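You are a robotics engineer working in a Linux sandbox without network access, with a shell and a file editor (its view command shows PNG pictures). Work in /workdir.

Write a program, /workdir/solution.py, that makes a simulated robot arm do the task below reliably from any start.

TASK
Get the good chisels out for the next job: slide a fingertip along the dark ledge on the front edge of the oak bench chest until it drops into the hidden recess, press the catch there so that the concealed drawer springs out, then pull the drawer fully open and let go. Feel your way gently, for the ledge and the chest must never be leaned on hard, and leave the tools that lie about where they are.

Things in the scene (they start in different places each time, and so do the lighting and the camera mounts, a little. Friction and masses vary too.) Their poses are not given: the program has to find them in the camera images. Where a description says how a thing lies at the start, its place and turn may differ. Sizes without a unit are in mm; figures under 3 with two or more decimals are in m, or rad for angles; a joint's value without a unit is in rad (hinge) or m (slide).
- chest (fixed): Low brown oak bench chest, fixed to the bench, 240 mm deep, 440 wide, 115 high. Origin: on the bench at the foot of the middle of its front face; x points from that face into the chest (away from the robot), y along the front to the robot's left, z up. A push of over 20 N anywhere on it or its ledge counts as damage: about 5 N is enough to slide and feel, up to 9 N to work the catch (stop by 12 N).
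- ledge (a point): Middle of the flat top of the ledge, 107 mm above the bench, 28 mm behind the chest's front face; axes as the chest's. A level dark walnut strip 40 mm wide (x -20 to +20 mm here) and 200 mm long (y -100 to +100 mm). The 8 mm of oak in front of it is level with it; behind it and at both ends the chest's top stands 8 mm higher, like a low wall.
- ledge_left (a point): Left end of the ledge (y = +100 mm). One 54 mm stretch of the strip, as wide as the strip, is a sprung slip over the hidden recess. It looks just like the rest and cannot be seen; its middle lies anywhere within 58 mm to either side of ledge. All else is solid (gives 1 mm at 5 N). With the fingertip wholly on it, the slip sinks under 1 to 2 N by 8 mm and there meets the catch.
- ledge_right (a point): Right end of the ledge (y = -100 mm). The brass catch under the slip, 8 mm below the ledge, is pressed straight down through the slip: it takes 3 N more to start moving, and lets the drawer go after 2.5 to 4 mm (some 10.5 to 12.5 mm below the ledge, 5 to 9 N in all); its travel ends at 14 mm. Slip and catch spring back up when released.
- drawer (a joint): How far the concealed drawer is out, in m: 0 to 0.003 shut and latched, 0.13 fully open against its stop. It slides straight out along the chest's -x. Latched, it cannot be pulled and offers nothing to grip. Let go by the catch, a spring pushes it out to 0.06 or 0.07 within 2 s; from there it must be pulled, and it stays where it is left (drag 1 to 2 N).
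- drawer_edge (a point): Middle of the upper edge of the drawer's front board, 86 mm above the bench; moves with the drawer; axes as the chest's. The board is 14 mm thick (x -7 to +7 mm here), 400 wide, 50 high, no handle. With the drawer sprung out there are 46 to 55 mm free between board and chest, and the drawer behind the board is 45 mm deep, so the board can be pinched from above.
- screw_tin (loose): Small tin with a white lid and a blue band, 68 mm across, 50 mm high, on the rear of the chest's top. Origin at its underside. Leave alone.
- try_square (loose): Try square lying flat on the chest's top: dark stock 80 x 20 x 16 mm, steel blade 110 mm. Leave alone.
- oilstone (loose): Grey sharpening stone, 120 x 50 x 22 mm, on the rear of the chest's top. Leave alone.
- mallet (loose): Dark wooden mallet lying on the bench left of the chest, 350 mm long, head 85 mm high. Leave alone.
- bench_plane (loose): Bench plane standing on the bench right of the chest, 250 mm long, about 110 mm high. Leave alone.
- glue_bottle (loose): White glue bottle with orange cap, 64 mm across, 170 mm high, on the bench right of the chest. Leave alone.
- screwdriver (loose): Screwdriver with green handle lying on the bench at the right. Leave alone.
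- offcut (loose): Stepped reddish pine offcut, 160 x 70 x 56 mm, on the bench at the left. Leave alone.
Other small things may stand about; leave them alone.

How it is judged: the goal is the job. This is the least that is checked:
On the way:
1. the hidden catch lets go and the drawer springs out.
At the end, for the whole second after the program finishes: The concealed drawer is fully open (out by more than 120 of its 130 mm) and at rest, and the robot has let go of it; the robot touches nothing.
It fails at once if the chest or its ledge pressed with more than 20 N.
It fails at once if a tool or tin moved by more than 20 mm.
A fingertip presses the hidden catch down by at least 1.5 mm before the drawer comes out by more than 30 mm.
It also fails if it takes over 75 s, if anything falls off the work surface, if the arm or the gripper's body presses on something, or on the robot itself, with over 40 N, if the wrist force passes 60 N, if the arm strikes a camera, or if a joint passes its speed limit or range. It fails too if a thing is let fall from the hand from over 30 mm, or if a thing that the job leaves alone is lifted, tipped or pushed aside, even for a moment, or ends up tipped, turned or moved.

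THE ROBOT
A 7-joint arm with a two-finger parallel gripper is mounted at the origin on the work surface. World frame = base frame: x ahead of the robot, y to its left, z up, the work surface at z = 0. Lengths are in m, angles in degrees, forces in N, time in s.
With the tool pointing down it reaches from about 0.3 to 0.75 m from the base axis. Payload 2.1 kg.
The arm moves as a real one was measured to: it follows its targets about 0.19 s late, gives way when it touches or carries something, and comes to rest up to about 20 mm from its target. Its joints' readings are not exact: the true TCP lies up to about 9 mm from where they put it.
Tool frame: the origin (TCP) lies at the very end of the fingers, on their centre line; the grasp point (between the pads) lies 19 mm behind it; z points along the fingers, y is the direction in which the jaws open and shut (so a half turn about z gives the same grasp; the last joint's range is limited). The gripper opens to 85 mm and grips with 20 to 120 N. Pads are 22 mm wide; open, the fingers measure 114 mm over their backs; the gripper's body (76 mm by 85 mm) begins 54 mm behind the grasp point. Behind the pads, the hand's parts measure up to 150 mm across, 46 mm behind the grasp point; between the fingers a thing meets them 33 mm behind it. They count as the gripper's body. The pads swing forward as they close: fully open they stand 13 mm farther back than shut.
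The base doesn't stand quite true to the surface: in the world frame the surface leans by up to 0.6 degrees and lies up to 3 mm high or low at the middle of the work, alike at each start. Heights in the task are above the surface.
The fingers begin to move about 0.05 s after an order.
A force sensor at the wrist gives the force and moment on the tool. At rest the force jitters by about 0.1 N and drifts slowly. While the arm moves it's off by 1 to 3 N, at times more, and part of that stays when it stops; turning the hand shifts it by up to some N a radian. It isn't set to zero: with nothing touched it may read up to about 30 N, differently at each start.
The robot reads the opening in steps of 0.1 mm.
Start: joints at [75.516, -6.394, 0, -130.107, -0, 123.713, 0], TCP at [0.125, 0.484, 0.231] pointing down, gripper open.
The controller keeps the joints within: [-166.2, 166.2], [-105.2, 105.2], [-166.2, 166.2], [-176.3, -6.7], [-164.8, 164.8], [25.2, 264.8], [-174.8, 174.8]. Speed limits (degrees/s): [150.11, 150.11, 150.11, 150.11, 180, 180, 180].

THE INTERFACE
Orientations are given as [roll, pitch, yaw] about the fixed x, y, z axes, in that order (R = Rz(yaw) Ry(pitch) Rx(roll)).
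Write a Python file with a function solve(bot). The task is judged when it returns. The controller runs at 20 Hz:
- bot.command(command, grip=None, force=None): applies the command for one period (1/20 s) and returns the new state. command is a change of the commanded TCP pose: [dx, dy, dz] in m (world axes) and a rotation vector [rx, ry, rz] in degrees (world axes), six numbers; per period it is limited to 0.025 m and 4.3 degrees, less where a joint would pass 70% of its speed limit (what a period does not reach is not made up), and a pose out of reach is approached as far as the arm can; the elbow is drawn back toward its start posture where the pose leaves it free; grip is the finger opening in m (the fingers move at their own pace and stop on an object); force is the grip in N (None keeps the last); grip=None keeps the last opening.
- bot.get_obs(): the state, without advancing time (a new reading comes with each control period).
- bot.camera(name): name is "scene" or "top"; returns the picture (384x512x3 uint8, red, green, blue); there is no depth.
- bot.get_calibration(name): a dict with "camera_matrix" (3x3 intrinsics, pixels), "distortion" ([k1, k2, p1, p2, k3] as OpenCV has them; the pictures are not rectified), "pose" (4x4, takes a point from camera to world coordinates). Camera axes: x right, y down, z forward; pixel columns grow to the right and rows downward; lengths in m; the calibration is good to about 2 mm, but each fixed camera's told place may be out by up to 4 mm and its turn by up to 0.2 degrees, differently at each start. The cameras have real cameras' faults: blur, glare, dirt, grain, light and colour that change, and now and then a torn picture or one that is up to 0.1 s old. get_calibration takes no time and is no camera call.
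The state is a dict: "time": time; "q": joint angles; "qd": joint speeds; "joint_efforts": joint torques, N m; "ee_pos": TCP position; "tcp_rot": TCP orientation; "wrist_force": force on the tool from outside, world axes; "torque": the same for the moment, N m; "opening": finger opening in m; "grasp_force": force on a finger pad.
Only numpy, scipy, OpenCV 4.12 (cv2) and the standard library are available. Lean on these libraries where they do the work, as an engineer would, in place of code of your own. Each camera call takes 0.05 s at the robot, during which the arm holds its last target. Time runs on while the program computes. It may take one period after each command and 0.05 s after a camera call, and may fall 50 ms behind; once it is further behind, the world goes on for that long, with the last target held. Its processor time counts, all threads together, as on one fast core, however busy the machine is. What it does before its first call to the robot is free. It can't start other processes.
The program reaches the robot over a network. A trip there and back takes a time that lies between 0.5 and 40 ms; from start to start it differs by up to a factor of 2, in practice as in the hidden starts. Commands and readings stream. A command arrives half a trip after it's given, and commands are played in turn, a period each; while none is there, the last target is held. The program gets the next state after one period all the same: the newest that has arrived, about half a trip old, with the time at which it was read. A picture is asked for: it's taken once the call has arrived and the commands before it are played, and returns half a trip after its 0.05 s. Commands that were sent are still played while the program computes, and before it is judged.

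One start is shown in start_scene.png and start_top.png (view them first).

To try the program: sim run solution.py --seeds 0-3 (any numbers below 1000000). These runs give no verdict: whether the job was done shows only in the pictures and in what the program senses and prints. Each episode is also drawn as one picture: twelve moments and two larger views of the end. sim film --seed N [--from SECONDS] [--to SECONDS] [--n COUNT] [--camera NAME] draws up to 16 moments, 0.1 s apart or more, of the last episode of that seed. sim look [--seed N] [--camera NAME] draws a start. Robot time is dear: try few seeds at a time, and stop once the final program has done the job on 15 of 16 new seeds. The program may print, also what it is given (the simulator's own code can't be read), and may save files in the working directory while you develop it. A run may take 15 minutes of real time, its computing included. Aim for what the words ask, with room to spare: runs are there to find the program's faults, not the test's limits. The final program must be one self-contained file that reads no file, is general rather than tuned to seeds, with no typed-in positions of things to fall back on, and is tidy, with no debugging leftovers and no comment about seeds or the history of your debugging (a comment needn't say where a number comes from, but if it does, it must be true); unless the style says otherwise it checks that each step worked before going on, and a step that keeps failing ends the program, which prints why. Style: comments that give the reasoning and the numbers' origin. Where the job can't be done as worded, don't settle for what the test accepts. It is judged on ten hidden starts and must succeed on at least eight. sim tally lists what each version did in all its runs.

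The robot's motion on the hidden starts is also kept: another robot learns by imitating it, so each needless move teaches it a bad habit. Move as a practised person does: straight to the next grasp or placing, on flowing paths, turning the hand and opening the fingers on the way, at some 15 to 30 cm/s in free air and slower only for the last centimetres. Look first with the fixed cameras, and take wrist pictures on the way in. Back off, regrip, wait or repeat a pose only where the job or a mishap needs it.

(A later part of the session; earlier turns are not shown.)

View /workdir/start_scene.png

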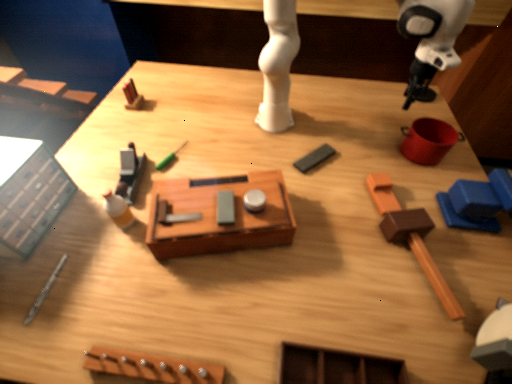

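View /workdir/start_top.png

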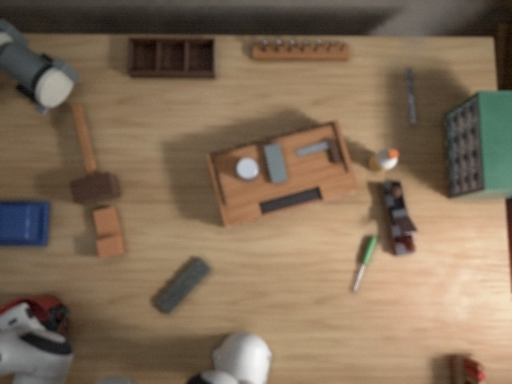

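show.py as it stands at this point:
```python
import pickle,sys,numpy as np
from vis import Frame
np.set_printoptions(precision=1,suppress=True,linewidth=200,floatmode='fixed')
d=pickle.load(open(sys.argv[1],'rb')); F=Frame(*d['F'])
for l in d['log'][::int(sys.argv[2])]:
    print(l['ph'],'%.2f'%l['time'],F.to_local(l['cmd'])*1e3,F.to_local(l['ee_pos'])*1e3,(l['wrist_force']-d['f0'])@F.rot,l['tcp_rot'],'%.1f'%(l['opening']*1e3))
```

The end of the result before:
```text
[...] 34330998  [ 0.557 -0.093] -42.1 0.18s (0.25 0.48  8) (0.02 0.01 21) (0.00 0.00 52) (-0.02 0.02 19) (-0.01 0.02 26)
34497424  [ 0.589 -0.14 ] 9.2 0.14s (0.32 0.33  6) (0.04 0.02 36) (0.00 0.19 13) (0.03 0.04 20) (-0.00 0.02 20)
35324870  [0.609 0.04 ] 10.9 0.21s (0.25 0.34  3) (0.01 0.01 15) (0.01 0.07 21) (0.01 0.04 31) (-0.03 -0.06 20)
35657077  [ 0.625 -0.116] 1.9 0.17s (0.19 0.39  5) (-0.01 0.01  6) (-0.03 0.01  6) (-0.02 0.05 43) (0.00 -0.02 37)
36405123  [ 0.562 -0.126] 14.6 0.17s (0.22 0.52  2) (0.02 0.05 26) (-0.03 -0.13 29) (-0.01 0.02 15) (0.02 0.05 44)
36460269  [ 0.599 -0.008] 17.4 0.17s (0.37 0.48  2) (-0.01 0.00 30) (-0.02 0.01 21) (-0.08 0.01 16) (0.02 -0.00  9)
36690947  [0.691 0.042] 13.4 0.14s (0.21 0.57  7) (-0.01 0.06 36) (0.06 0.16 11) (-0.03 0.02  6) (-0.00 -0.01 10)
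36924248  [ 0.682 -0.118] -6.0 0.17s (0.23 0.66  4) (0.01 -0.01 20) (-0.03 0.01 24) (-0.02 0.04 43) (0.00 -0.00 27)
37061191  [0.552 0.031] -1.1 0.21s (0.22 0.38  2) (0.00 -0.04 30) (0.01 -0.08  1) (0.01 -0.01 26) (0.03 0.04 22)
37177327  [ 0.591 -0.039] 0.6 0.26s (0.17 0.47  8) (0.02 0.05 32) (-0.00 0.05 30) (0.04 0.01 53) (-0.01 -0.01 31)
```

```bash
cd /workdir; cat > wrap.txt <<'E'

import sys as _sys, pickle as _pk
_solve = solve
class _Spy:
    def __init__(s, bot): s.b=bot; s.log=[]; s.pics=[]; s.arm=None
    def __getattr__(s, n): return getattr(s.b, n)
    def where(s):
        f=_sys._getframe(2); 
        while f.f_code.co_name in ('_send','nudge','track','__init__','read','<listcomp>','<genexpr>','follow'):
            if isinstance(f.f_locals.get('self'), Arm): s.arm=f.f_locals['self']
            f=f.f_back
        return f.f_code.co_name
    def command(s, c, **k):
        o=s.b.command(c, **k); ph=s.where(); a=s.arm
        s.log.append(dict(o, ph=ph, cmd=a.target.copy(), pos=a.frame.to_local(o['ee_pos']), f=(o['wrist_force']-a.zero)@a.frame.rot, c=c))
        return o
    def camera(s, n):
        im=s.b.camera(n); s.pics.append((s.where(), n, s.log[-1]['time'] if s.log else 0, im)); return im
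def solve(bot):
    s=_Spy(bot)
    try: _solve(s)
    finally:
        k='%08d'%(bot.get_calibration('top')['pose'][0][3]*1e8); print('key',k)
        _pk.dump(dict(log=s.log,pics=s.pics,F=s.arm and (*s.arm.frame.origin[:2],s.arm.frame.yaw),cals={n:bot.get_calibration(n) for n in('top','scene')}),open('/workdir/data/run_%s.pkl'%k,'wb'))
        import itertools
        for ph,g in itertools.groupby(s.log,lambda l:l['ph']):
            g=list(g); F=np.array([l['f'] for l in g])
            print('%-13s t=%5.2f end'%(ph,g[-1]['time']),np.round(g[-1]['pos']*1e3,1),'|F|max %.1f'%np.linalg.norm(F,axis=1).max(),'f',np.round(F[-1],1),'open %.1f'%(g[-1]['opening']*1e3))
E
cat > show.py <<'E'
import pickle,sys,numpy as np
np.set_printoptions(precision=1,suppress=True,linewidth=200,floatmode='fixed')
d=pickle.load(open('data/run_%s.pkl'%sys.argv[1],'rb'))
t0=float(sys.argv[3]) if len(sys.argv)>3 else 0; t1=float(sys.argv[4]) if len(sys.argv)>4 else 99
for l in d['log'][::int(sys.argv[2])]:
    if t0<=l['time']<=t1: print(l['ph'][:7],'%.2f'%l['time'],l['cmd']*1e3,l['pos']*1e3,l['f'],'%.1f'%(l['opening']*1e3))
E
cat solution.py wrap.txt > dev.py; sim run dev.py --seeds 3-4
```

```text
seed 3: ran (11.02 s, 0.07 s of it while the program computed)
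  peaks (forces smoothed over 0.04 s; joint_speed as a share of its limit): {'wrist_N': 31.6, 'joint_speed': 0.27}
  printed:
    Stopped: the hand met over 16 N
    key 35657077
    reach_ledge   t= 3.62 end [  4.1  73.3 130.3] |F|max 2.1 f [ 0.2 -0.3 -0.7] open 0.0
    touch_down    t= 4.57 end [  2.4  75.  110.2] |F|max 4.1 f [-1.2  0.3  3.9] open -0.0
    slide         t= 6.82 end [ -5.3   3.5 107.6] |F|max 8.5 f [-0.3  0.6  1.2] open -0.0
    press_catch   t= 7.78 end [-5.1  3.1 97.4] |F|max 10.2 f [-3.8  0.8  9.5] open -0.0
    pinch_board   t= 7.88 end [-5.1  3.2 97.4] |F|max 10.9 f [-3.8  0.9 10.2] open -0.0
    let_go        t= 9.72 end [1.000e-01 2.900e+00 1.036e+02] |F|max 30.0 f [  4.3  -1.2 -29.7] open 15.4
seed 4: ran (13.78 s, 0.07 s of it while the program computed)
  peaks (forces smoothed over 0.04 s; joint_speed as a share of its limit): {'wrist_N': 9.71, 'joint_speed': 0.3}
  printed:
    The drawer is open against its stop.
    key 33427825
    reach_ledge   t= 3.42 end [  4.   72.9 129.7] |F|max 2.0 f [ 1.  -0.6 -0.6] open 0.0
    touch_down    t= 4.38 end [  2.2  75.1 109.8] |F|max 3.4 f [-1.4  0.3  3.1] open -0.0
    slide         t= 5.67 end [ -3.   32.6 107.1] |F|max 8.5 f [-0.8  0.8  1.4] open 0.0
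    press_catch   t= 6.83 end [-2.2 32.  98.6] |F|max 10.1 f [-1.9  0.5  9.1] open -0.0
    pinch_board   t= 9.18 end [-85.7  32.   61.1] |F|max 10.2 f [-1.9  0.2 -0.6] open 13.6
    pull_to_stop  t=10.98 end [-146.7   32.6   60.7] |F|max 7.0 f [ 6.5 -0.  -2.6] open 13.6
    let_go        t=12.43 end [-151.1   32.6  135.1] |F|max 7.5 f [-1.1  0.1  0.1] open 44.0
seed 3 drawn, picture: /workdir/pics/film_22_3.png
seed 4 drawn, picture: /workdir/pics/film_22_4.png
2 run
```

```bash
cd /workdir; python3 show.py 35657077 1 2.8; python3 show.py 33427825 1 4.2
```

```text
reach_l 2.82 [-20.6 113.5 177.1] [-60.1 140.2 193.9] [ 0.4 -0.3 -0.1] 0.0
reach_l 2.87 [-14.8 107.3 173.3] [-51.8 130.8 190.5] [ 0.5 -0.9 -0.4] 0.0
reach_l 2.92 [ -9.6 101.7 169.5] [-44.1 122.3 186.8] [ 0.0 -0.4 -0.6] 0.0
reach_l 2.97 [ -4.9  96.7 165.7] [-37.0 114.6 182.7] [ 0.6 -1.0 -0.7] 0.0
reach_l 3.02 [ -0.8  92.2 161.8] [-30.5 107.9 178.4] [ 0.3 -0.8 -0.4] 0.0
reach_l 3.07 [  2.8  88.1 157.9] [-24.7 102.0 174.0] [-0.2 -1.0  0.2] 0.0
reach_l 3.12 [  5.9  84.5 154.0] [-19.5  96.8 169.5] [-0.4 -0.1 -0.2] 0.0
reach_l 3.17 [  8.4  81.5 150.1] [-15.0  92.3 165.0] [ 0.2 -0.1 -0.4] 0.0
reach_l 3.22 [ 10.4  79.0 146.3] [-11.0  88.3 160.6] [ 0.3 -1.0 -0.1] 0.0
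reach_l 3.27 [ 11.9  77.1 142.6] [ -7.7  84.8 156.3] [ 0.4 -0.2 -0.5] 0.0
reach_l 3.32 [ 13.0  75.7 139.1] [ -4.8  81.7 152.1] [ 0.6 -0.8 -0.1] 0.0
reach_l 3.37 [ 13.6  74.9 135.9] [ -2.3  79.0 148.0] [-0.0 -0.6 -0.8] 0.0
reach_l 3.42 [ 13.7  74.5 133.1] [ -0.2  76.7 144.0] [ 0.1 -0.2 -0.2] 0.0
reach_l 3.47 [ 13.6  74.5 130.8] [  1.5  74.9 140.2] [ 0.2 -0.3 -0.4] 0.0
reach_l 3.52 [ 13.2  74.7 129.0] [  2.7  73.8 136.6] [ 0.1 -0.2 -0.3] 0.0
reach_l 3.57 [ 12.8  74.9 127.8] [  3.6  73.3 133.3] [-0.3 -0.1 -0.2] 0.0
reach_l 3.62 [ 12.2  75.2 127.4] [  4.1  73.3 130.3] [ 0.2 -0.3 -0.7] 0.0
touch_d 3.67 [ 11.7  75.3 126.6] [  4.3  73.7 127.9] [-0.1 -0.1 -0.2] 0.0
touch_d 3.72 [ 11.2  75.2 126.0] [  4.6  74.5 126.1] [-0.0  0.0 -0.2] 0.0
touch_d 3.77 [ 10.6  75.1 125.2] [  4.8  75.3 125.0] [0.2 0.4 0.0] 0.0
touch_d 3.82 [ 10.0  74.8 124.6] [  5.0  76.1 124.3] [0.3 0.4 0.2] 0.0
touch_d 3.87 [  9.4  74.4 123.6] [  5.3  76.7 123.9] [-0.2  0.5  0.0] 0.0
touch_d 3.92 [  8.7  74.0 122.4] [  5.5  77.2 123.5] [0.1 0.5 0.3] 0.0
touch_d 3.97 [  8.0  73.7 121.2] [  5.7  77.3 123.1] [-0.0  0.5  0.2] 0.0
touch_d 4.02 [  7.4  73.4 119.9] [  5.8  77.1 122.6] [0.2 0.2 0.1] 0.0
touch_d 4.07 [  6.7  73.2 118.5] [  5.9  76.6 122.3] [0.0 0.1 0.3] 0.0
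touch_d 4.12 [  6.0  73.2 117.0] [  6.0  76.1 121.8] [0.0 0.1 0.4] 0.0
touch_d 4.17 [  5.3  73.2 115.5] [  6.0  75.5 121.1] [0.2 0.2 0.4] 0.0
touch_d 4.22 [  4.7  73.3 113.9] [  5.7  75.1 120.1] [0.4 0.1 0.4] 0.0
touch_d 4.27 [  4.1  73.4 112.5] [  5.3  74.7 118.9] [0.5 0.2 0.2] 0.0
touch_d 4.32 [  3.6  73.6 111.1] [  4.8  74.5 117.4] [0.1 0.0 0.2] 0.0
touch_d 4.37 [  3.3  73.7 109.8] [  4.1  74.5 115.9] [-0.1 -0.2  0.4] 0.0
touch_d 4.42 [  3.0  73.7 108.5] [  3.5  74.6 114.2] [-0.1  0.3  0.2] 0.0
touch_d 4.47 [  2.8  73.8 107.4] [  2.9  74.8 112.7] [-0.1  0.2  0.4] 0.0
touch_d 4.52 [  2.7  73.7 106.2] [  2.3  75.0 111.2] [-0.3  0.3  0.0] 0.0
touch_d 4.57 [  2.6  73.7 105.1] [  2.4  75.0 110.2] [-1.2  0.3  3.9] -0.0
slide 4.62 [  2.5  70.1 105.2] [  2.3  75.0 109.9] [-1.5  0.3  5.1] -0.0
slide 4.67 [  2.3  66.5 105.4] [  2.3  74.9 109.6] [-1.6  1.1  6.0] -0.0
slide 4.72 [  2.2  62.9 105.9] [  2.3  74.8 109.5] [-1.8  2.4  6.6] -0.0
slide 4.77 [  2.1  59.3 106.4] [  2.3  74.7 109.5] [-1.8  3.6  6.3] -0.0
slide 4.82 [  1.9  55.7 106.9] [  2.4  74.5 109.7] [-1.9  5.3  6.0] -0.0
slide 4.87 [  1.8  54.1 107.4] [  2.4  74.4 109.8] [-1.8  6.1  5.6] -0.0
slide 4.92 [  1.6  52.5 107.8] [  2.4  74.0 109.8] [-0.8  6.0  5.1] -0.0
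slide 4.97 [  1.5  50.9 108.0] [  2.4  72.8 109.9] [-0.5  5.5  4.6] -0.0
slide 5.02 [  1.3  49.3 108.2] [  2.4  71.0 110.0] [0.2 5.0 4.3] -0.0
slide 5.07 [  1.2  47.7 108.4] [  2.3  68.7 110.0] [0.7 4.5 4.7] -0.0
slide 5.12 [  1.1  46.1 108.6] [  2.2  66.4 110.0] [0.5 4.5 4.5] -0.0
slide 5.17 [  0.9  44.5 108.8] [  2.0  64.1 110.1] [0.3 4.7 4.2] -0.0
slide 5.22 [  0.8  42.9 108.9] [  1.9  62.0 110.1] [0.1 4.3 4.2] -0.0
slide 5.27 [  0.7  41.3 109.0] [  1.7  60.1 110.2] [0.5 4.4 3.9] -0.0
slide 5.32 [  0.6  39.7 109.1] [  1.5  58.2 110.2] [0.5 4.1 4.5] -0.0
slide 5.37 [  0.5  38.1 109.3] [  1.3  56.4 110.2] [0.6 4.4 4.4] -0.0
slide 5.42 [  0.4  36.5 109.4] [  1.2  54.8 110.2] [0.3 4.4 4.3] -0.0
slide 5.47 [  0.3  34.9 109.6] [  1.0  53.3 110.2] [0.3 4.5 4.0] -0.0
slide 5.52 [  0.3  33.3 109.7] [  0.8  51.7 110.3] [0.3 4.5 3.9] -0.0
slide 5.57 [  0.2  31.7 109.7] [  0.7  50.0 110.3] [0.5 4.4 4.1] -0.0
slide 5.62 [  0.2  30.1 109.8] [  0.6  48.4 110.3] [0.4 4.3 3.8] -0.0
slide 5.67 [  0.2  28.5 109.9] [  0.4  46.8 110.3] [0.1 4.2 4.2] -0.0
slide 5.72 [  0.1  26.9 110.0] [  0.3  45.1 110.3] [0.2 4.5 4.3] -0.0
slide 5.77 [  0.1  25.3 110.1] [  0.2  43.4 110.4] [0.2 4.0 4.0] -0.0
slide 5.82 [  0.1  23.7 110.2] [  0.0  41.6 110.4] [0.5 3.8 3.6] -0.0
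slide 5.87 [  0.1  22.1 110.2] [ -0.1  39.7 110.5] [0.2 3.9 3.3] -0.0
slide 5.92 [  0.1  20.5 110.2] [ -0.3  37.7 110.5] [-0.3  3.6  3.1] -0.0
slide 5.97 [  0.1  18.9 110.1] [ -0.6  35.7 110.6] [0.3 3.2 3.2] -0.0
slide 6.02 [  0.2  17.3 110.1] [ -0.9  33.4 110.6] [0.2 2.7 2.5] -0.0
slide 6.07 [  0.2  15.7 109.9] [ -1.3  30.9 110.6] [0.3 2.2 2.7] 0.0
slide 6.12 [  0.3  14.1 109.7] [ -1.7  28.6 110.6] [0.4 2.1 2.5] 0.0
slide 6.17 [  0.4  12.5 109.6] [ -2.1  26.3 110.5] [0.2 2.0 2.6] 0.0
slide 6.22 [  0.5  10.9 109.4] [ -2.5  24.3 110.5] [-0.2  1.9  2.3] 0.0
slide 6.27 [  0.7   9.3 109.2] [ -2.8  22.3 110.5] [0.1 2.2 2.0] 0.0
slide 6.32 [  0.8   7.7 108.9] [ -3.1  20.5 110.4] [0.1 1.8 1.6] 0.0
slide 6.37 [  1.0   6.1 108.6] [ -3.5  18.4 110.4] [-0.0  1.3  0.7] 0.0
slide 6.42 [  1.2   4.5 108.1] [ -4.0  16.2 110.2] [0.3 1.0 0.8] 0.0
slide 6.47 [  1.5   2.9 107.6] [ -4.5  14.0 110.1] [0.2 0.8 0.9] 0.0
slide 6.52 [  1.7   1.3 107.1] [ -5.0  12.1 109.8] [-0.3  0.8  0.9] 0.0
slide 6.57 [  2.0  -0.3 106.6] [ -5.4  10.3 109.6] [-0.1  1.1  1.2] 0.0
slide 6.62 [  2.4  -1.9 106.2] [ -5.6   8.7 109.3] [0.1 1.2 1.3] 0.0
slide 6.67 [  2.7  -3.5 105.8] [ -5.6   7.2 108.9] [0.0 1.2 1.1] 0.0
slide 6.72 [  2.7  -2.4 105.1] [ -5.6   5.8 108.5] [-0.2  1.2  1.0] -0.0
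slide 6.77 [  2.7  -1.3 104.4] [ -5.4   4.5 108.1] [0.0 1.2 1.2] -0.0
slide 6.82 [  2.7  -0.2 103.7] [ -5.3   3.5 107.6] [-0.3  0.6  1.2] -0.0
press_c 6.87 [  2.6  -0.0 102.4] [ -5.2   3.2 107.0] [-0.3  0.8  1.0] -0.0
press_c 6.92 [  2.6   0.1 101.1] [ -5.3   3.2 106.3] [-0.2  0.0  1.2] -0.0
press_c 6.97 [ 2.6  0.1 99.8] [ -5.2   3.3 105.6] [-0.5  0.2  1.3] -0.0
press_c 7.02 [ 2.5  0.1 98.5] [ -5.2   3.2 104.8] [-0.5 -0.3  1.6] -0.0
press_c 7.07 [ 2.4  0.1 97.2] [ -5.2   3.3 103.8] [-0.7 -0.3  2.1] -0.0
press_c 7.12 [ 2.3  0.0 95.9] [ -5.2   3.2 103.2] [-1.4  0.1  4.6] -0.0
press_c 7.17 [ 2.0  0.1 94.8] [ -5.2   3.2 103.1] [-1.9  0.1  4.8] -0.0
press_c 7.22 [ 1.7  0.1 93.8] [ -5.2   3.2 103.1] [-1.9  0.1  5.0] -0.0
press_c 7.27 [ 1.3  0.1 92.8] [ -5.2   3.2 103.1] [-1.9  0.3  5.2] -0.0
press_c 7.32 [ 1.0  0.1 91.8] [ -5.2   3.2 103.0] [-2.1  0.3  5.2] -0.0
press_c 7.37 [ 0.6  0.2 90.8] [ -5.2   3.2 102.8] [-2.1  0.4  5.5] -0.0
press_c 7.42 [ 0.2  0.3 90.0] [ -5.2   3.2 102.5] [-2.3  0.5  5.5] -0.0
press_c 7.47 [-0.2  0.4 89.1] [ -5.2   3.2 102.0] [-2.2  0.6  5.4] -0.0
press_c 7.52 [-0.5  0.5 88.2] [ -5.1   3.2 101.4] [-1.9  0.5  4.3] -0.0
press_c 7.57 [-0.9  0.5 87.0] [ -5.1   3.2 100.3] [-1.7  0.3  3.7] -0.0
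press_c 7.67 [-1.2  0.6 85.7] [-5.1  3.2 98.0] [-2.4  0.6  6.5] -0.0
press_c 7.72 [-1.6  0.7 85.1] [-5.1  3.2 97.4] [-3.1  0.8  9.6] -0.0
press_c 7.78 [-2.2  0.8 85.1] [-5.1  3.1 97.4] [-3.8  0.8  9.5] -0.0
pinch_b 7.88 [-5.5  1.5 95.0] [-5.1  3.2 97.4] [-3.8  0.9 10.2] -0.0
let_go 7.92 [ -7.6   2.1 100.7] [-5.1  3.1 97.4] [-3.7  0.9  8.7] -0.0
let_go 7.97 [ -9.7   2.6 106.3] [-5.0  3.1 97.8] [-3.6  1.3  6.1] -0.0
let_go 8.03 [-11.8   3.1 112.0] [-4.9  3.1 98.6] [-3.5  1.1  6.0] -0.0
let_go 8.07 [-13.9   3.6 117.7] [ -3.7   3.1 100.0] [ 7.0  0.1 -5.2] 5.8
let_go 8.12 [-13.9   3.6 117.7] [ -0.5   3.2 101.8] [ 7.6 -0.7 -0.1] 13.1
let_go 8.18 [-13.9   3.6 117.7] [ -0.1   3.2 102.2] [ 3.9 -1.0 -3.4] 15.2
let_go 8.22 [-10.4   2.8 116.2] [ -0.1   3.2 102.3] [ 6.2 -0.8 -7.5] 15.2
let_go 8.28 [ -8.3   2.3 117.4] [ -0.1   3.2 102.3] [ 6.0 -0.7 -7.2] 15.2
let_go 8.32 [ -7.0   2.0 120.8] [ -0.2   3.2 102.2] [ 6.0 -0.7 -6.6] 15.2
let_go 8.38 [ -6.2   1.8 124.3] [ -0.1   3.2 102.3] [ 5.2 -0.5 -6.8] 15.2
let_go 8.43 [ -5.8   1.7 128.0] [ -0.0   3.2 102.3] [ 4.3 -0.4 -7.5] 15.2
let_go 8.47 [ -5.5   1.6 132.1] [  0.1   3.2 102.4] [ 3.9 -0.3 -9.0] 15.2
let_go 8.53 [ -5.4   1.6 136.6] [  0.1   3.2 102.4] [  3.8  -0.2 -10.8] 15.2
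let_go 8.57 [ -5.3   1.6 141.0] [  0.1   3.2 102.5] [  4.1  -0.3 -13.0] 15.2
let_go 8.62 [ -5.3   1.5 145.1] [  0.2   3.2 102.7] [  5.5  -0.4 -16.7] 15.2
let_go 8.68 [ -2.3   1.3 135.8] [  0.2   3.1 102.7] [  6.6  -0.7 -19.8] 15.2
let_go 8.72 [  0.8   1.1 126.5] [  0.2   3.2 102.8] [  7.1  -0.9 -20.9] 15.2
let_go 8.78 [  3.8   0.8 117.2] [  0.1   3.2 102.6] [  5.2  -0.6 -15.2] 15.2
let_go 8.82 [  6.9   0.6 108.0] [  0.1   3.2 102.4] [ 1.9 -0.1 -9.3] 15.2
let_go 8.88 [  6.9   0.6 108.0] [  0.2   3.2 102.3] [-0.8  0.1 -3.8] 15.2
let_go 8.93 [  6.9   0.6 108.0] [  0.1   3.2 102.2] [-1.9  0.4 -1.7] 15.2
let_go 8.97 [  6.9   0.6 109.5] [  0.2   3.2 102.2] [-2.1  0.5 -1.3] 15.2
let_go 9.03 [  6.9   0.6 112.5] [  0.2   3.2 102.2] [-1.8  0.5 -2.0] 15.2
let_go 9.07 [  6.9   0.6 117.0] [  0.1   3.2 102.3] [-1.4  0.5 -3.3] 15.2
let_go 9.12 [  6.9   0.6 121.0] [  0.2   3.2 102.4] [-0.8  0.2 -5.5] 15.2
let_go 9.18 [  6.9   0.6 125.1] [  0.2   3.2 102.4] [-0.3  0.1 -7.6] 15.2
let_go 9.22 [  6.9   0.6 129.4] [  0.2   3.2 102.5] [ 0.2  0.1 -9.9] 15.2
let_go 9.28 [  6.9   0.6 134.1] [  0.2   3.2 102.6] [  0.3  -0.2 -12.2] 15.2
let_go 9.32 [  6.9   0.6 138.5] [  0.2   3.1 102.7] [  0.7  -0.3 -14.5] 15.2
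let_go 9.38 [  6.8   0.6 142.6] [  0.2   3.1 102.8] [  0.7  -0.0 -15.0] 15.2
let_go 9.43 [  6.8   0.7 146.4] [  0.2   3.1 102.9] [  1.3  -0.5 -17.7] 15.2
let_go 9.47 [  6.8   0.7 149.9] [  0.2   3.1 103.1] [  2.5  -0.8 -20.9] 15.2
let_go 9.53 [  6.8   0.7 153.3] [  0.1   3.0 103.2] [  4.1  -1.1 -25.2] 15.3
let_go 9.57 [  6.8   0.7 156.3] [  0.2   3.0 103.3] [  3.1  -0.8 -24.1] 15.3
let_go 9.62 [  6.8   0.8 159.3] [  0.1   2.9 103.4] [  3.3  -0.8 -25.5] 15.3
let_go 9.68 [  6.8   0.8 162.2] [  0.1   2.9 103.6] [  4.3  -1.3 -28.3] 15.4
let_go 9.72 [  6.9   0.8 165.0] [  0.1   2.9 103.6] [  4.3  -1.2 -29.7] 15.4
touch_d 4.22 [  3.1  73.6 108.1] [  3.4  75.0 114.2] [-0.4  0.1  0.2] 0.0
touch_d 4.28 [  2.9  73.6 107.0] [  2.8  75.0 112.6] [-0.8  0.2 -0.3] 0.0
touch_d 4.33 [  2.8  73.6 105.9] [  2.3  75.1 111.0] [-0.8  0.0 -0.1] 0.0
touch_d 4.38 [  2.7  73.6 104.8] [  2.2  75.1 109.8] [-1.4  0.3  3.1] -0.0
slide 4.42 [  2.5  70.0 104.7] [  2.2  75.1 109.3] [-2.2  0.5  4.8] -0.0
slide 4.47 [  2.4  66.4 104.9] [  2.1  75.0 109.0] [-2.4  1.1  5.6] -0.0
slide 4.53 [  2.2  62.8 105.3] [  2.1  74.9 108.9] [-2.3  2.5  6.3] -0.0
slide 4.58 [  2.0  59.2 105.8] [  2.1  74.8 108.8] [-2.2  4.0  6.5] -0.0
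slide 4.62 [  1.8  55.6 106.3] [  2.1  74.6 108.9] [-2.3  5.2  5.9] -0.0
slide 4.67 [  1.6  54.0 106.8] [  2.2  74.5 109.0] [-2.1  6.1  5.6] -0.0
slide 4.72 [  1.4  52.4 107.1] [  2.2  73.8 109.1] [-1.1  5.7  5.1] -0.0
slide 4.78 [  1.3  50.8 107.4] [  2.2  72.5 109.2] [-0.8  5.1  4.9] -0.0
slide 4.83 [  1.2  49.2 107.7] [  2.2  70.4 109.3] [-0.5  4.4  4.9] -0.0
slide 4.88 [  1.1  47.6 107.9] [  2.1  67.5 109.2] [-0.2  4.5  4.4] -0.0
slide 4.92 [  0.9  46.0 108.1] [  1.9  64.5 109.2] [-0.6  3.9  4.2] -0.0
slide 4.97 [  0.8  44.4 108.2] [  1.7  61.5 109.1] [-0.7  3.6  3.8] -0.0
slide 5.03 [  0.7  42.8 108.3] [  1.4  58.9 109.0] [-0.5  3.8  3.8] -0.0
slide 5.08 [  0.6  41.2 108.3] [  1.2  56.6 108.9] [-0.6  3.9  3.8] -0.0
slide 5.12 [  0.6  39.6 108.4] [  0.8  54.2 108.8] [-0.6  1.6  0.2] 0.0
slide 5.17 [  0.5  38.0 107.8] [  0.2  50.9 108.6] [-0.8  1.4  1.0] 0.0
slide 5.22 [  0.5  36.4 107.3] [ -0.3  47.7 108.6] [-0.3  0.9  0.6] 0.0
slide 5.28 [  0.5  34.8 106.8] [ -0.8  44.9 108.4] [-0.7  0.7  1.3] 0.0
slide 5.33 [  0.6  33.2 106.4] [ -1.2  42.4 108.3] [-0.8  0.9  1.0] 0.0
slide 5.38 [  0.6  31.6 106.0] [ -1.6  40.3 108.2] [-1.1  1.2  1.0] 0.0
slide 5.42 [  0.7  30.0 105.5] [ -2.0  38.7 108.0] [-0.9  1.1  0.9] 0.0
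slide 5.47 [  0.8  28.4 105.1] [ -2.2  37.2 107.9] [-0.5  0.8  0.7] 0.0
slide 5.53 [  1.0  26.8 104.6] [ -2.5  36.0 107.8] [-0.7  1.0  0.8] 0.0
slide 5.58 [  1.0  27.3 103.7] [ -2.7  34.7 107.6] [-0.6  1.2  0.9] 0.0
slide 5.62 [  1.0  27.9 103.0] [ -2.9  33.6 107.4] [-0.7  1.1  1.0] 0.0
slide 5.67 [  1.0  28.5 102.2] [ -3.0  32.6 107.1] [-0.8  0.8  1.4] 0.0
press_c 5.72 [  0.8  28.6 100.9] [ -3.0  32.0 106.7] [-0.8  0.9  1.4] 0.0
press_c 5.78 [ 0.7 28.7 99.6] [ -3.0  31.9 106.1] [-1.2  0.8  1.5] -0.0
press_c 5.83 [ 0.5 28.9 98.3] [ -3.0  32.0 105.4] [-1.2  0.4  1.4] -0.0
press_c 5.88 [ 0.3 29.0 97.0] [ -2.9  32.0 104.5] [-1.4  0.3  1.4] -0.0
press_c 5.92 [ 0.0 29.0 95.7] [ -2.9  32.0 103.5] [-1.6  0.2  1.4] -0.0
press_c 5.97 [-0.2 29.0 94.4] [ -2.9  32.0 102.4] [-2.2  0.4  4.8] -0.0
press_c 6.03 [-0.6 29.1 93.4] [ -2.9  32.0 102.0] [-2.4  0.7  4.9] -0.0
press_c 6.08 [-1.1 29.2 92.4] [ -3.0  31.9 101.8] [-2.6  0.8  5.3] -0.0
press_c 6.12 [-1.5 29.4 91.4] [ -2.9  32.0 101.8] [-2.7  0.7  5.1] -0.0
press_c 6.17 [-2.0 29.5 90.5] [ -2.9  32.0 101.7] [-2.5  0.8  5.2] -0.0
press_c 6.22 [-2.5 29.6 89.5] [ -3.0  32.0 101.4] [-2.3  0.9  5.9] -0.0
press_c 6.28 [-2.9 29.8 88.7] [ -2.9  32.0 101.1] [-2.6  0.7  6.4] -0.0
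press_c 6.33 [-3.3 29.9 88.0] [ -2.9  32.0 100.8] [-2.5  0.5  6.6] -0.0
press_c 6.38 [-3.8 30.0 87.4] [ -2.9  32.0 100.4] [-2.6  0.4  7.5] -0.0
press_c 6.42 [-4.2 30.1 86.9] [ -2.8  32.0 100.1] [-2.7  0.5  8.0] -0.0
press_c 6.53 [-4.7 30.2 86.6] [-2.6 32.0 99.7] [-1.4  0.5  6.7] -0.0
press_c 6.58 [-5.0 30.3 86.0] [-2.4 32.0 99.3] [-0.6  0.6  5.1] -0.0
press_c 6.62 [-5.1 30.4 85.0] [-2.3 32.0 98.9] [-2.5  0.7  9.7] -0.0
press_c 6.73 [-5.5 30.5 85.0] [-2.2 32.0 98.7] [-1.9  0.6  8.6] -0.0
press_c 6.78 [-5.9 30.6 84.8] [-2.2 32.0 98.7] [-2.0  0.5  8.8] -0.0
press_c 6.83 [-6.2 30.7 84.7] [-2.2 32.0 98.6] [-1.9  0.5  9.1] -0.0
pinch_b 6.93 [-7.9 31.1 94.3] [-2.2 32.0 98.5] [-1.9  0.6 10.0] -0.0
pinch_b 6.98 [ -9.0  31.4 102.2] [-2.2 32.0 98.5] [-1.7  0.6  9.6] -0.0
pinch_b 7.03 [ -9.7  31.5 109.6] [-2.1 32.0 98.9] [-2.2  0.8  4.5] -0.0
pinch_b 7.08 [-10.3  31.6 117.2] [-2.1 32.0 99.4] [-2.2  0.7  4.0] -0.0
pinch_b 7.13 [-11.4  31.7 126.1] [ -2.1  32.0 100.8] [-3.0  0.8  3.5] -0.0
pinch_b 7.18 [-14.3  31.7 136.0] [ -2.2  32.0 103.5] [-1.3  0.4  0.5] -0.0
pinch_b 7.23 [-21.0  31.8 144.7] [ -2.2  32.0 107.4] [-1.3  0.6  0.1] -0.0
pinch_b 7.28 [-30.2  31.8 150.4] [ -2.4  31.9 112.6] [ 0.1  0.5 -0.5] -0.0
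pinch_b 7.33 [-40.3  31.8 154.2] [ -3.5  31.6 119.1] [ 0.6  0.6 -0.0] 0.0
pinch_b 7.38 [-51.1  32.0 156.8] [ -6.0  31.0 126.3] [0.1 0.1 0.1] 0.0
pinch_b 7.43 [-62.5  32.2 157.9] [-10.3  30.3 133.4] [0.4 0.5 0.3] 5.9
pinch_b 7.48 [-73.9  32.6 156.9] [-16.7  29.6 139.8] [-0.1  0.2  1.3] 13.3
pinch_b 7.53 [-84.5  33.1 154.1] [-24.9  28.9 145.0] [0.5 0.3 1.4] 20.8
pinch_b 7.58 [-93.8  33.7 149.6] [-35.3  28.6 148.6] [-0.5 -0.0  1.3] 28.3
pinch_b 7.63 [-100.6   34.1  143.4] [-47.5  28.7 150.4] [-0.7  0.8  1.6] 35.7
pinch_b 7.68 [-104.1   34.5  136.3] [-60.6  29.2 150.5] [-0.6  0.1  1.8] 42.9
pinch_b 7.73 [-105.0   34.6  129.0] [-72.8  29.9 148.9] [-1.6 -0.4  1.5] 44.0
pinch_b 7.78 [-104.4   34.7  122.2] [-83.1  30.8 145.6] [-1.7 -0.3  1.4] 44.0
pinch_b 7.83 [-102.8   34.5  115.9] [-91.3  31.9 140.8] [-1.7  0.1  0.4] 44.0
pinch_b 7.88 [-100.6   34.2  110.2] [-97.2  33.0 134.9] [-0.7  0.1  0.8] 44.0
pinch_b 7.93 [-97.9  33.8 105.4] [-101.2   34.0  128.5] [-1.7  1.0 -0.1] 44.0
pinch_b 7.98 [-95.3  33.2 101.7] [-103.5   34.9  122.4] [-1.9  1.0 -0.3] 44.0
pinch_b 8.03 [-92.7  32.7  99.0] [-104.3   35.5  116.8] [-1.5  0.8  0.2] 44.0
pinch_b 8.08 [-90.5  32.1  96.0] [-103.8   35.7  111.7] [-0.8 -0.0 -0.1] 44.0
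pinch_b 8.13 [-88.7  31.6  93.1] [-102.8   35.7  106.9] [-0.9  0.2 -0.3] 44.0
pinch_b 8.18 [-87.1  31.2  90.6] [-101.9   35.5  102.4] [-1.0 -0.2 -0.2] 44.0
pinch_b 8.23 [-85.7  30.9  88.5] [-100.7   35.1   98.4] [-0.6  0.3  0.1] 44.0
pinch_b 8.28 [-84.4  30.7  86.2] [-99.4  34.6  94.9] [-0.9  0.5  0.2] 44.0
pinch_b 8.33 [-83.3  30.5  83.9] [-97.9  34.0  91.9] [-0.9  0.9 -0.2] 44.0
pinch_b 8.38 [-82.5  30.5  81.5] [-96.3  33.4  89.4] [-1.2  0.2 -0.1] 44.0
pinch_b 8.43 [-81.8  30.5  79.0] [-94.8  32.8  87.1] [-1.1  0.3  0.0] 44.0
pinch_b 8.48 [-81.3  30.6  76.3] [-93.3  32.3  85.0] [-1.2  0.4  0.3] 44.0
pinch_b 8.53 [-80.9  30.7  73.5] [-92.0  32.0  83.0] [-1.3  0.1 -0.0] 44.0
pinch_b 8.58 [-80.6  30.8  70.7] [-91.0  31.8  80.8] [-1.1 -0.2  0.1] 44.0
pinch_b 8.63 [-80.4  30.9  67.9] [-90.2  31.7  78.5] [-1.0 -0.2  0.0] 44.0
pinch_b 8.68 [-80.2  31.0  65.1] [-89.6  31.7  76.0] [-0.6  0.2  0.1] 44.0
pinch_b 8.73 [-80.0  31.0  62.3] [-89.2  31.8  73.4] [-0.8  0.2  0.1] 44.0
pinch_b 8.78 [-79.8  31.0  62.1] [-88.9  31.9  70.7] [-0.6  0.5  0.6] 44.0
pinch_b 8.83 [-79.5  31.0  62.0] [-88.7  31.9  67.9] [-0.9  0.4 -0.1] 44.0
pinch_b 8.88 [-79.7  31.1  62.0] [-88.6  32.0  65.3] [-0.7  0.5  0.2] 44.0
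pinch_b 8.93 [-79.8  31.2  62.0] [-88.6  32.0  63.2] [-0.7  0.4 -0.2] 38.0
pinch_b 8.98 [-79.9  31.2  61.9] [-88.5  32.1  61.7] [-0.6  0.3 -0.5] 30.7
pinch_b 9.03 [-80.0  31.3  61.9] [-88.3  32.1  60.8] [-0.3  0.3  0.1] 23.2
pinch_b 9.08 [-80.1  31.3  61.9] [-86.6  32.0  61.0] [ 0.7  0.1 -0.4] 15.8
pinch_b 9.13 [-80.0  31.4  61.8] [-85.9  32.0  61.1] [-3.3 -0.3  5.9] 13.6
pinch_b 9.18 [-80.6  31.3  62.8] [-85.7  32.0  61.1] [-1.9  0.2 -0.6] 13.6
pull_to 9.23 [-81.8  31.3  62.7] [-85.7  32.0  61.1] [-1.8  0.4  0.6] 13.6
pull_to 9.28 [-84.3  31.4  62.8] [-85.7  32.0  61.1] [-1.8  0.5  0.3] 13.6
pull_to 9.33 [-88.1  31.5  62.9] [-85.7  32.0  61.1] [-1.9  0.7  0.9] 13.6
pull_to 9.38 [-93.1  31.6  63.0] [-85.7  32.0  61.1] [-2.1  0.9  1.2] 13.6
pull_to 9.43 [-98.1  31.8  63.3] [-85.7  32.0  61.0] [-1.5  1.4  2.0] 13.6
pull_to 9.48 [-103.1   32.0   63.6] [-85.8  32.0  61.0] [0.1 1.3 1.9] 13.6
pull_to 9.53 [-108.1   32.3   63.9] [-85.9  32.0  61.0] [1.2 1.0 2.4] 13.6
pull_to 9.58 [-113.1   32.5   64.4] [-86.9  32.0  61.0] [1.7 0.5 2.7] 13.6
pull_to 9.63 [-118.0   32.5   64.8] [-89.2  32.1  61.0] [2.1 0.7 2.4] 13.6
pull_to 9.68 [-122.6   32.7   65.3] [-92.4  32.1  61.0] [1.5 0.3 2.1] 13.6
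pull_to 9.73 [-127.0   32.7   65.6] [-96.5  32.1  61.0] [ 1.3 -0.0  1.5] 13.6
pull_to 9.78 [-131.0   32.7   65.9] [-101.1   32.2   61.0] [ 1.4 -0.2  1.2] 13.6
pull_to 9.83 [-134.4   32.7   66.1] [-105.9   32.3   61.0] [ 1.4 -0.1  0.2] 13.6
pull_to 9.88 [-137.5   32.7   66.2] [-110.9   32.3   60.9] [ 0.3 -0.2  0.5] 13.6
pull_to 9.93 [-140.0   32.6   66.3] [-115.7   32.3   60.9] [ 0.9 -0.5 -0.2] 13.6
pull_to 9.98 [-142.0   32.5   66.2] [-120.2   32.4   60.9] [ 0.5 -0.8 -0.3] 13.6
pull_to 10.03 [-143.6   32.4   66.2] [-124.3   32.4   60.9] [-0.0 -0.3 -1.1] 13.6
pull_to 10.08 [-144.8   32.3   66.0] [-128.0   32.4   60.9] [-0.1  0.1 -1.1] 13.6
pull_to 10.13 [-146.0   32.3   65.8] [-131.1   32.4   60.9] [ 0.2 -0.1 -1.0] 13.6
pull_to 10.18 [-147.2   32.3   65.6] [-133.7   32.5   60.9] [ 0.1  0.1 -0.9] 13.6
pull_to 10.23 [-148.4   32.3   65.4] [-135.8   32.5   60.9] [ 0.4  0.3 -1.0] 13.6
pull_to 10.28 [-149.6   32.4   65.2] [-137.5   32.5   60.9] [ 0.2 -0.4 -0.8] 13.6
pull_to 10.33 [-150.8   32.3   65.1] [-138.9   32.5   60.9] [-0.0 -0.4 -0.7] 13.6
pull_to 10.38 [-152.0   32.3   65.0] [-140.1   32.5   60.8] [ 0.4 -0.3 -0.6] 13.6
pull_to 10.43 [-153.2   32.2   64.9] [-141.1   32.5   60.8] [ 0.1 -0.1 -0.3] 13.6
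pull_to 10.48 [-154.4   32.2   64.8] [-142.2   32.5   60.8] [ 0.4 -0.2 -0.2] 13.6
pull_to 10.53 [-155.6   32.2   64.8] [-143.2   32.5   60.8] [ 0.3 -0.2 -0.2] 13.6
pull_to 10.58 [-156.8   32.1   64.7] [-144.3   32.6   60.8] [ 0.6 -0.2 -0.4] 13.6
pull_to 10.63 [-158.0   32.1   64.7] [-145.4   32.6   60.8] [ 0.3 -0.3 -0.4] 13.6
pull_to 10.68 [-159.2   32.0   64.6] [-146.5   32.6   60.8] [ 0.3 -0.1  0.1] 13.6
pull_to 10.73 [-160.4   32.0   64.6] [-146.7   32.6   60.8] [ 0.8 -0.5  3.3] 13.6
pull_to 10.78 [-161.6   31.9   65.2] [-146.7   32.6   60.8] [ 2.9 -0.3  0.0] 13.6
pull_to 10.83 [-162.8   31.9   65.2] [-146.7   32.6   60.8] [ 4.4 -0.4 -1.7] 13.6
pull_to 10.88 [-164.0   31.8   64.9] [-146.7   32.6   60.8] [ 4.9 -0.2 -2.3] 13.6
pull_to 10.93 [-165.2   31.7   64.5] [-146.7   32.6   60.8] [ 5.9 -0.0 -2.6] 13.6
pull_to 10.98 [-166.4   31.7   64.0] [-146.7   32.6   60.7] [ 6.5 -0.0 -2.6] 13.6
let_go 11.03 [-162.8   31.7   62.6] [-146.7   32.6   60.7] [ 7.1 -0.0 -2.3] 13.6
let_go 11.08 [-159.1   31.7   61.1] [-146.7   32.6   60.7] [ 6.8 -0.2 -1.5] 13.6
let_go 11.13 [-155.5   31.7   59.6] [-146.6   32.6   60.7] [ 6.0 -0.3 -0.8] 13.6
let_go 11.18 [-151.9   31.7   58.2] [-147.4   32.6   60.3] [-1.1  0.2  0.1] 19.5
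let_go 11.23 [-151.9   31.7   58.2] [-149.1   32.5   59.3] [-1.4  0.3  0.2] 26.9
let_go 11.28 [-151.9   31.7   58.2] [-150.5   32.3   58.5] [-1.4  0.1  0.0] 34.3
let_go 11.33 [-153.1   31.8   59.7] [-151.2   32.1   58.1] [-1.2  0.1 -0.0] 41.9
let_go 11.38 [-153.6   32.0   62.9] [-151.3   32.1   58.0] [-1.1  0.4  0.3] 44.0
let_go 11.43 [-153.9   32.1   67.5] [-151.3   32.0   58.0] [-1.0  0.3  0.2] 44.0
let_go 11.48 [-154.1   32.1   73.6] [-151.3   32.1   58.1] [-0.6  0.4  0.1] 44.0
let_go 11.53 [-154.2   32.1   81.7] [-151.1   32.2   58.3] [-1.0  0.5 -0.4] 44.0
let_go 11.58 [-154.3   32.1   90.2] [-150.7   32.2   59.2] [-0.8  0.2 -0.8] 44.0
let_go 11.63 [-154.5   32.1   98.7] [-150.6   32.4   61.4] [-0.7  0.1 -1.3] 44.0
let_go 11.68 [-154.5   32.1  107.1] [-151.0   32.7   65.0] [-0.9  0.2 -1.1] 44.0
let_go 11.73 [-154.3   31.9  115.4] [-151.2   33.0   70.5] [-0.9  0.7 -1.3] 44.0
let_go 11.78 [-154.2   31.8  122.6] [-151.1   33.2   77.6] [-0.7  0.1 -0.8] 44.0
let_go 11.83 [-154.2   31.6  128.4] [-150.7   33.3   86.0] [-1.4  0.1 -0.5] 44.0
let_go 11.88 [-154.3   31.4  132.9] [-150.1   33.4   95.3] [-1.9  0.2  0.8] 44.0
let_go 11.93 [-154.5   31.3  135.9] [-149.5   33.3  104.6] [-0.9  0.0  1.3] 44.0
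let_go 11.98 [-154.8   31.2  137.6] [-149.1   33.2  113.3] [-0.2 -0.0  1.3] 44.0
let_go 12.03 [-155.0   31.1  138.3] [-149.1   33.1  121.0] [-0.6 -0.5  1.0] 44.0
let_go 12.08 [-155.2   31.1  138.2] [-149.3   33.0  127.0] [-0.6  0.1  1.0] 44.0
let_go 12.13 [-155.3   31.0  137.6] [-149.5   32.9  131.6] [-1.0  0.3  1.1] 44.0
let_go 12.18 [-155.3   31.0  136.6] [-149.6   32.7  134.7] [-0.9  0.4  1.2] 44.0
let_go 12.23 [-155.4   31.0  135.7] [-149.6   32.6  136.2] [-1.0  0.4  0.7] 44.0
let_go 12.28 [-155.5   31.0  134.6] [-149.5   32.4  136.5] [-0.6  0.2  0.6] 44.0
let_go 12.33 [-155.6   31.0  133.9] [-149.9   32.4  136.2] [-0.8  0.3  0.5] 44.0
let_go 12.38 [-155.6   31.0  133.3] [-150.4   32.5  135.7] [-0.8  0.0  0.8] 44.0
let_go 12.43 [-155.4   31.0  132.8] [-151.1   32.6  135.1] [-1.1  0.1  0.1] 44.0
```

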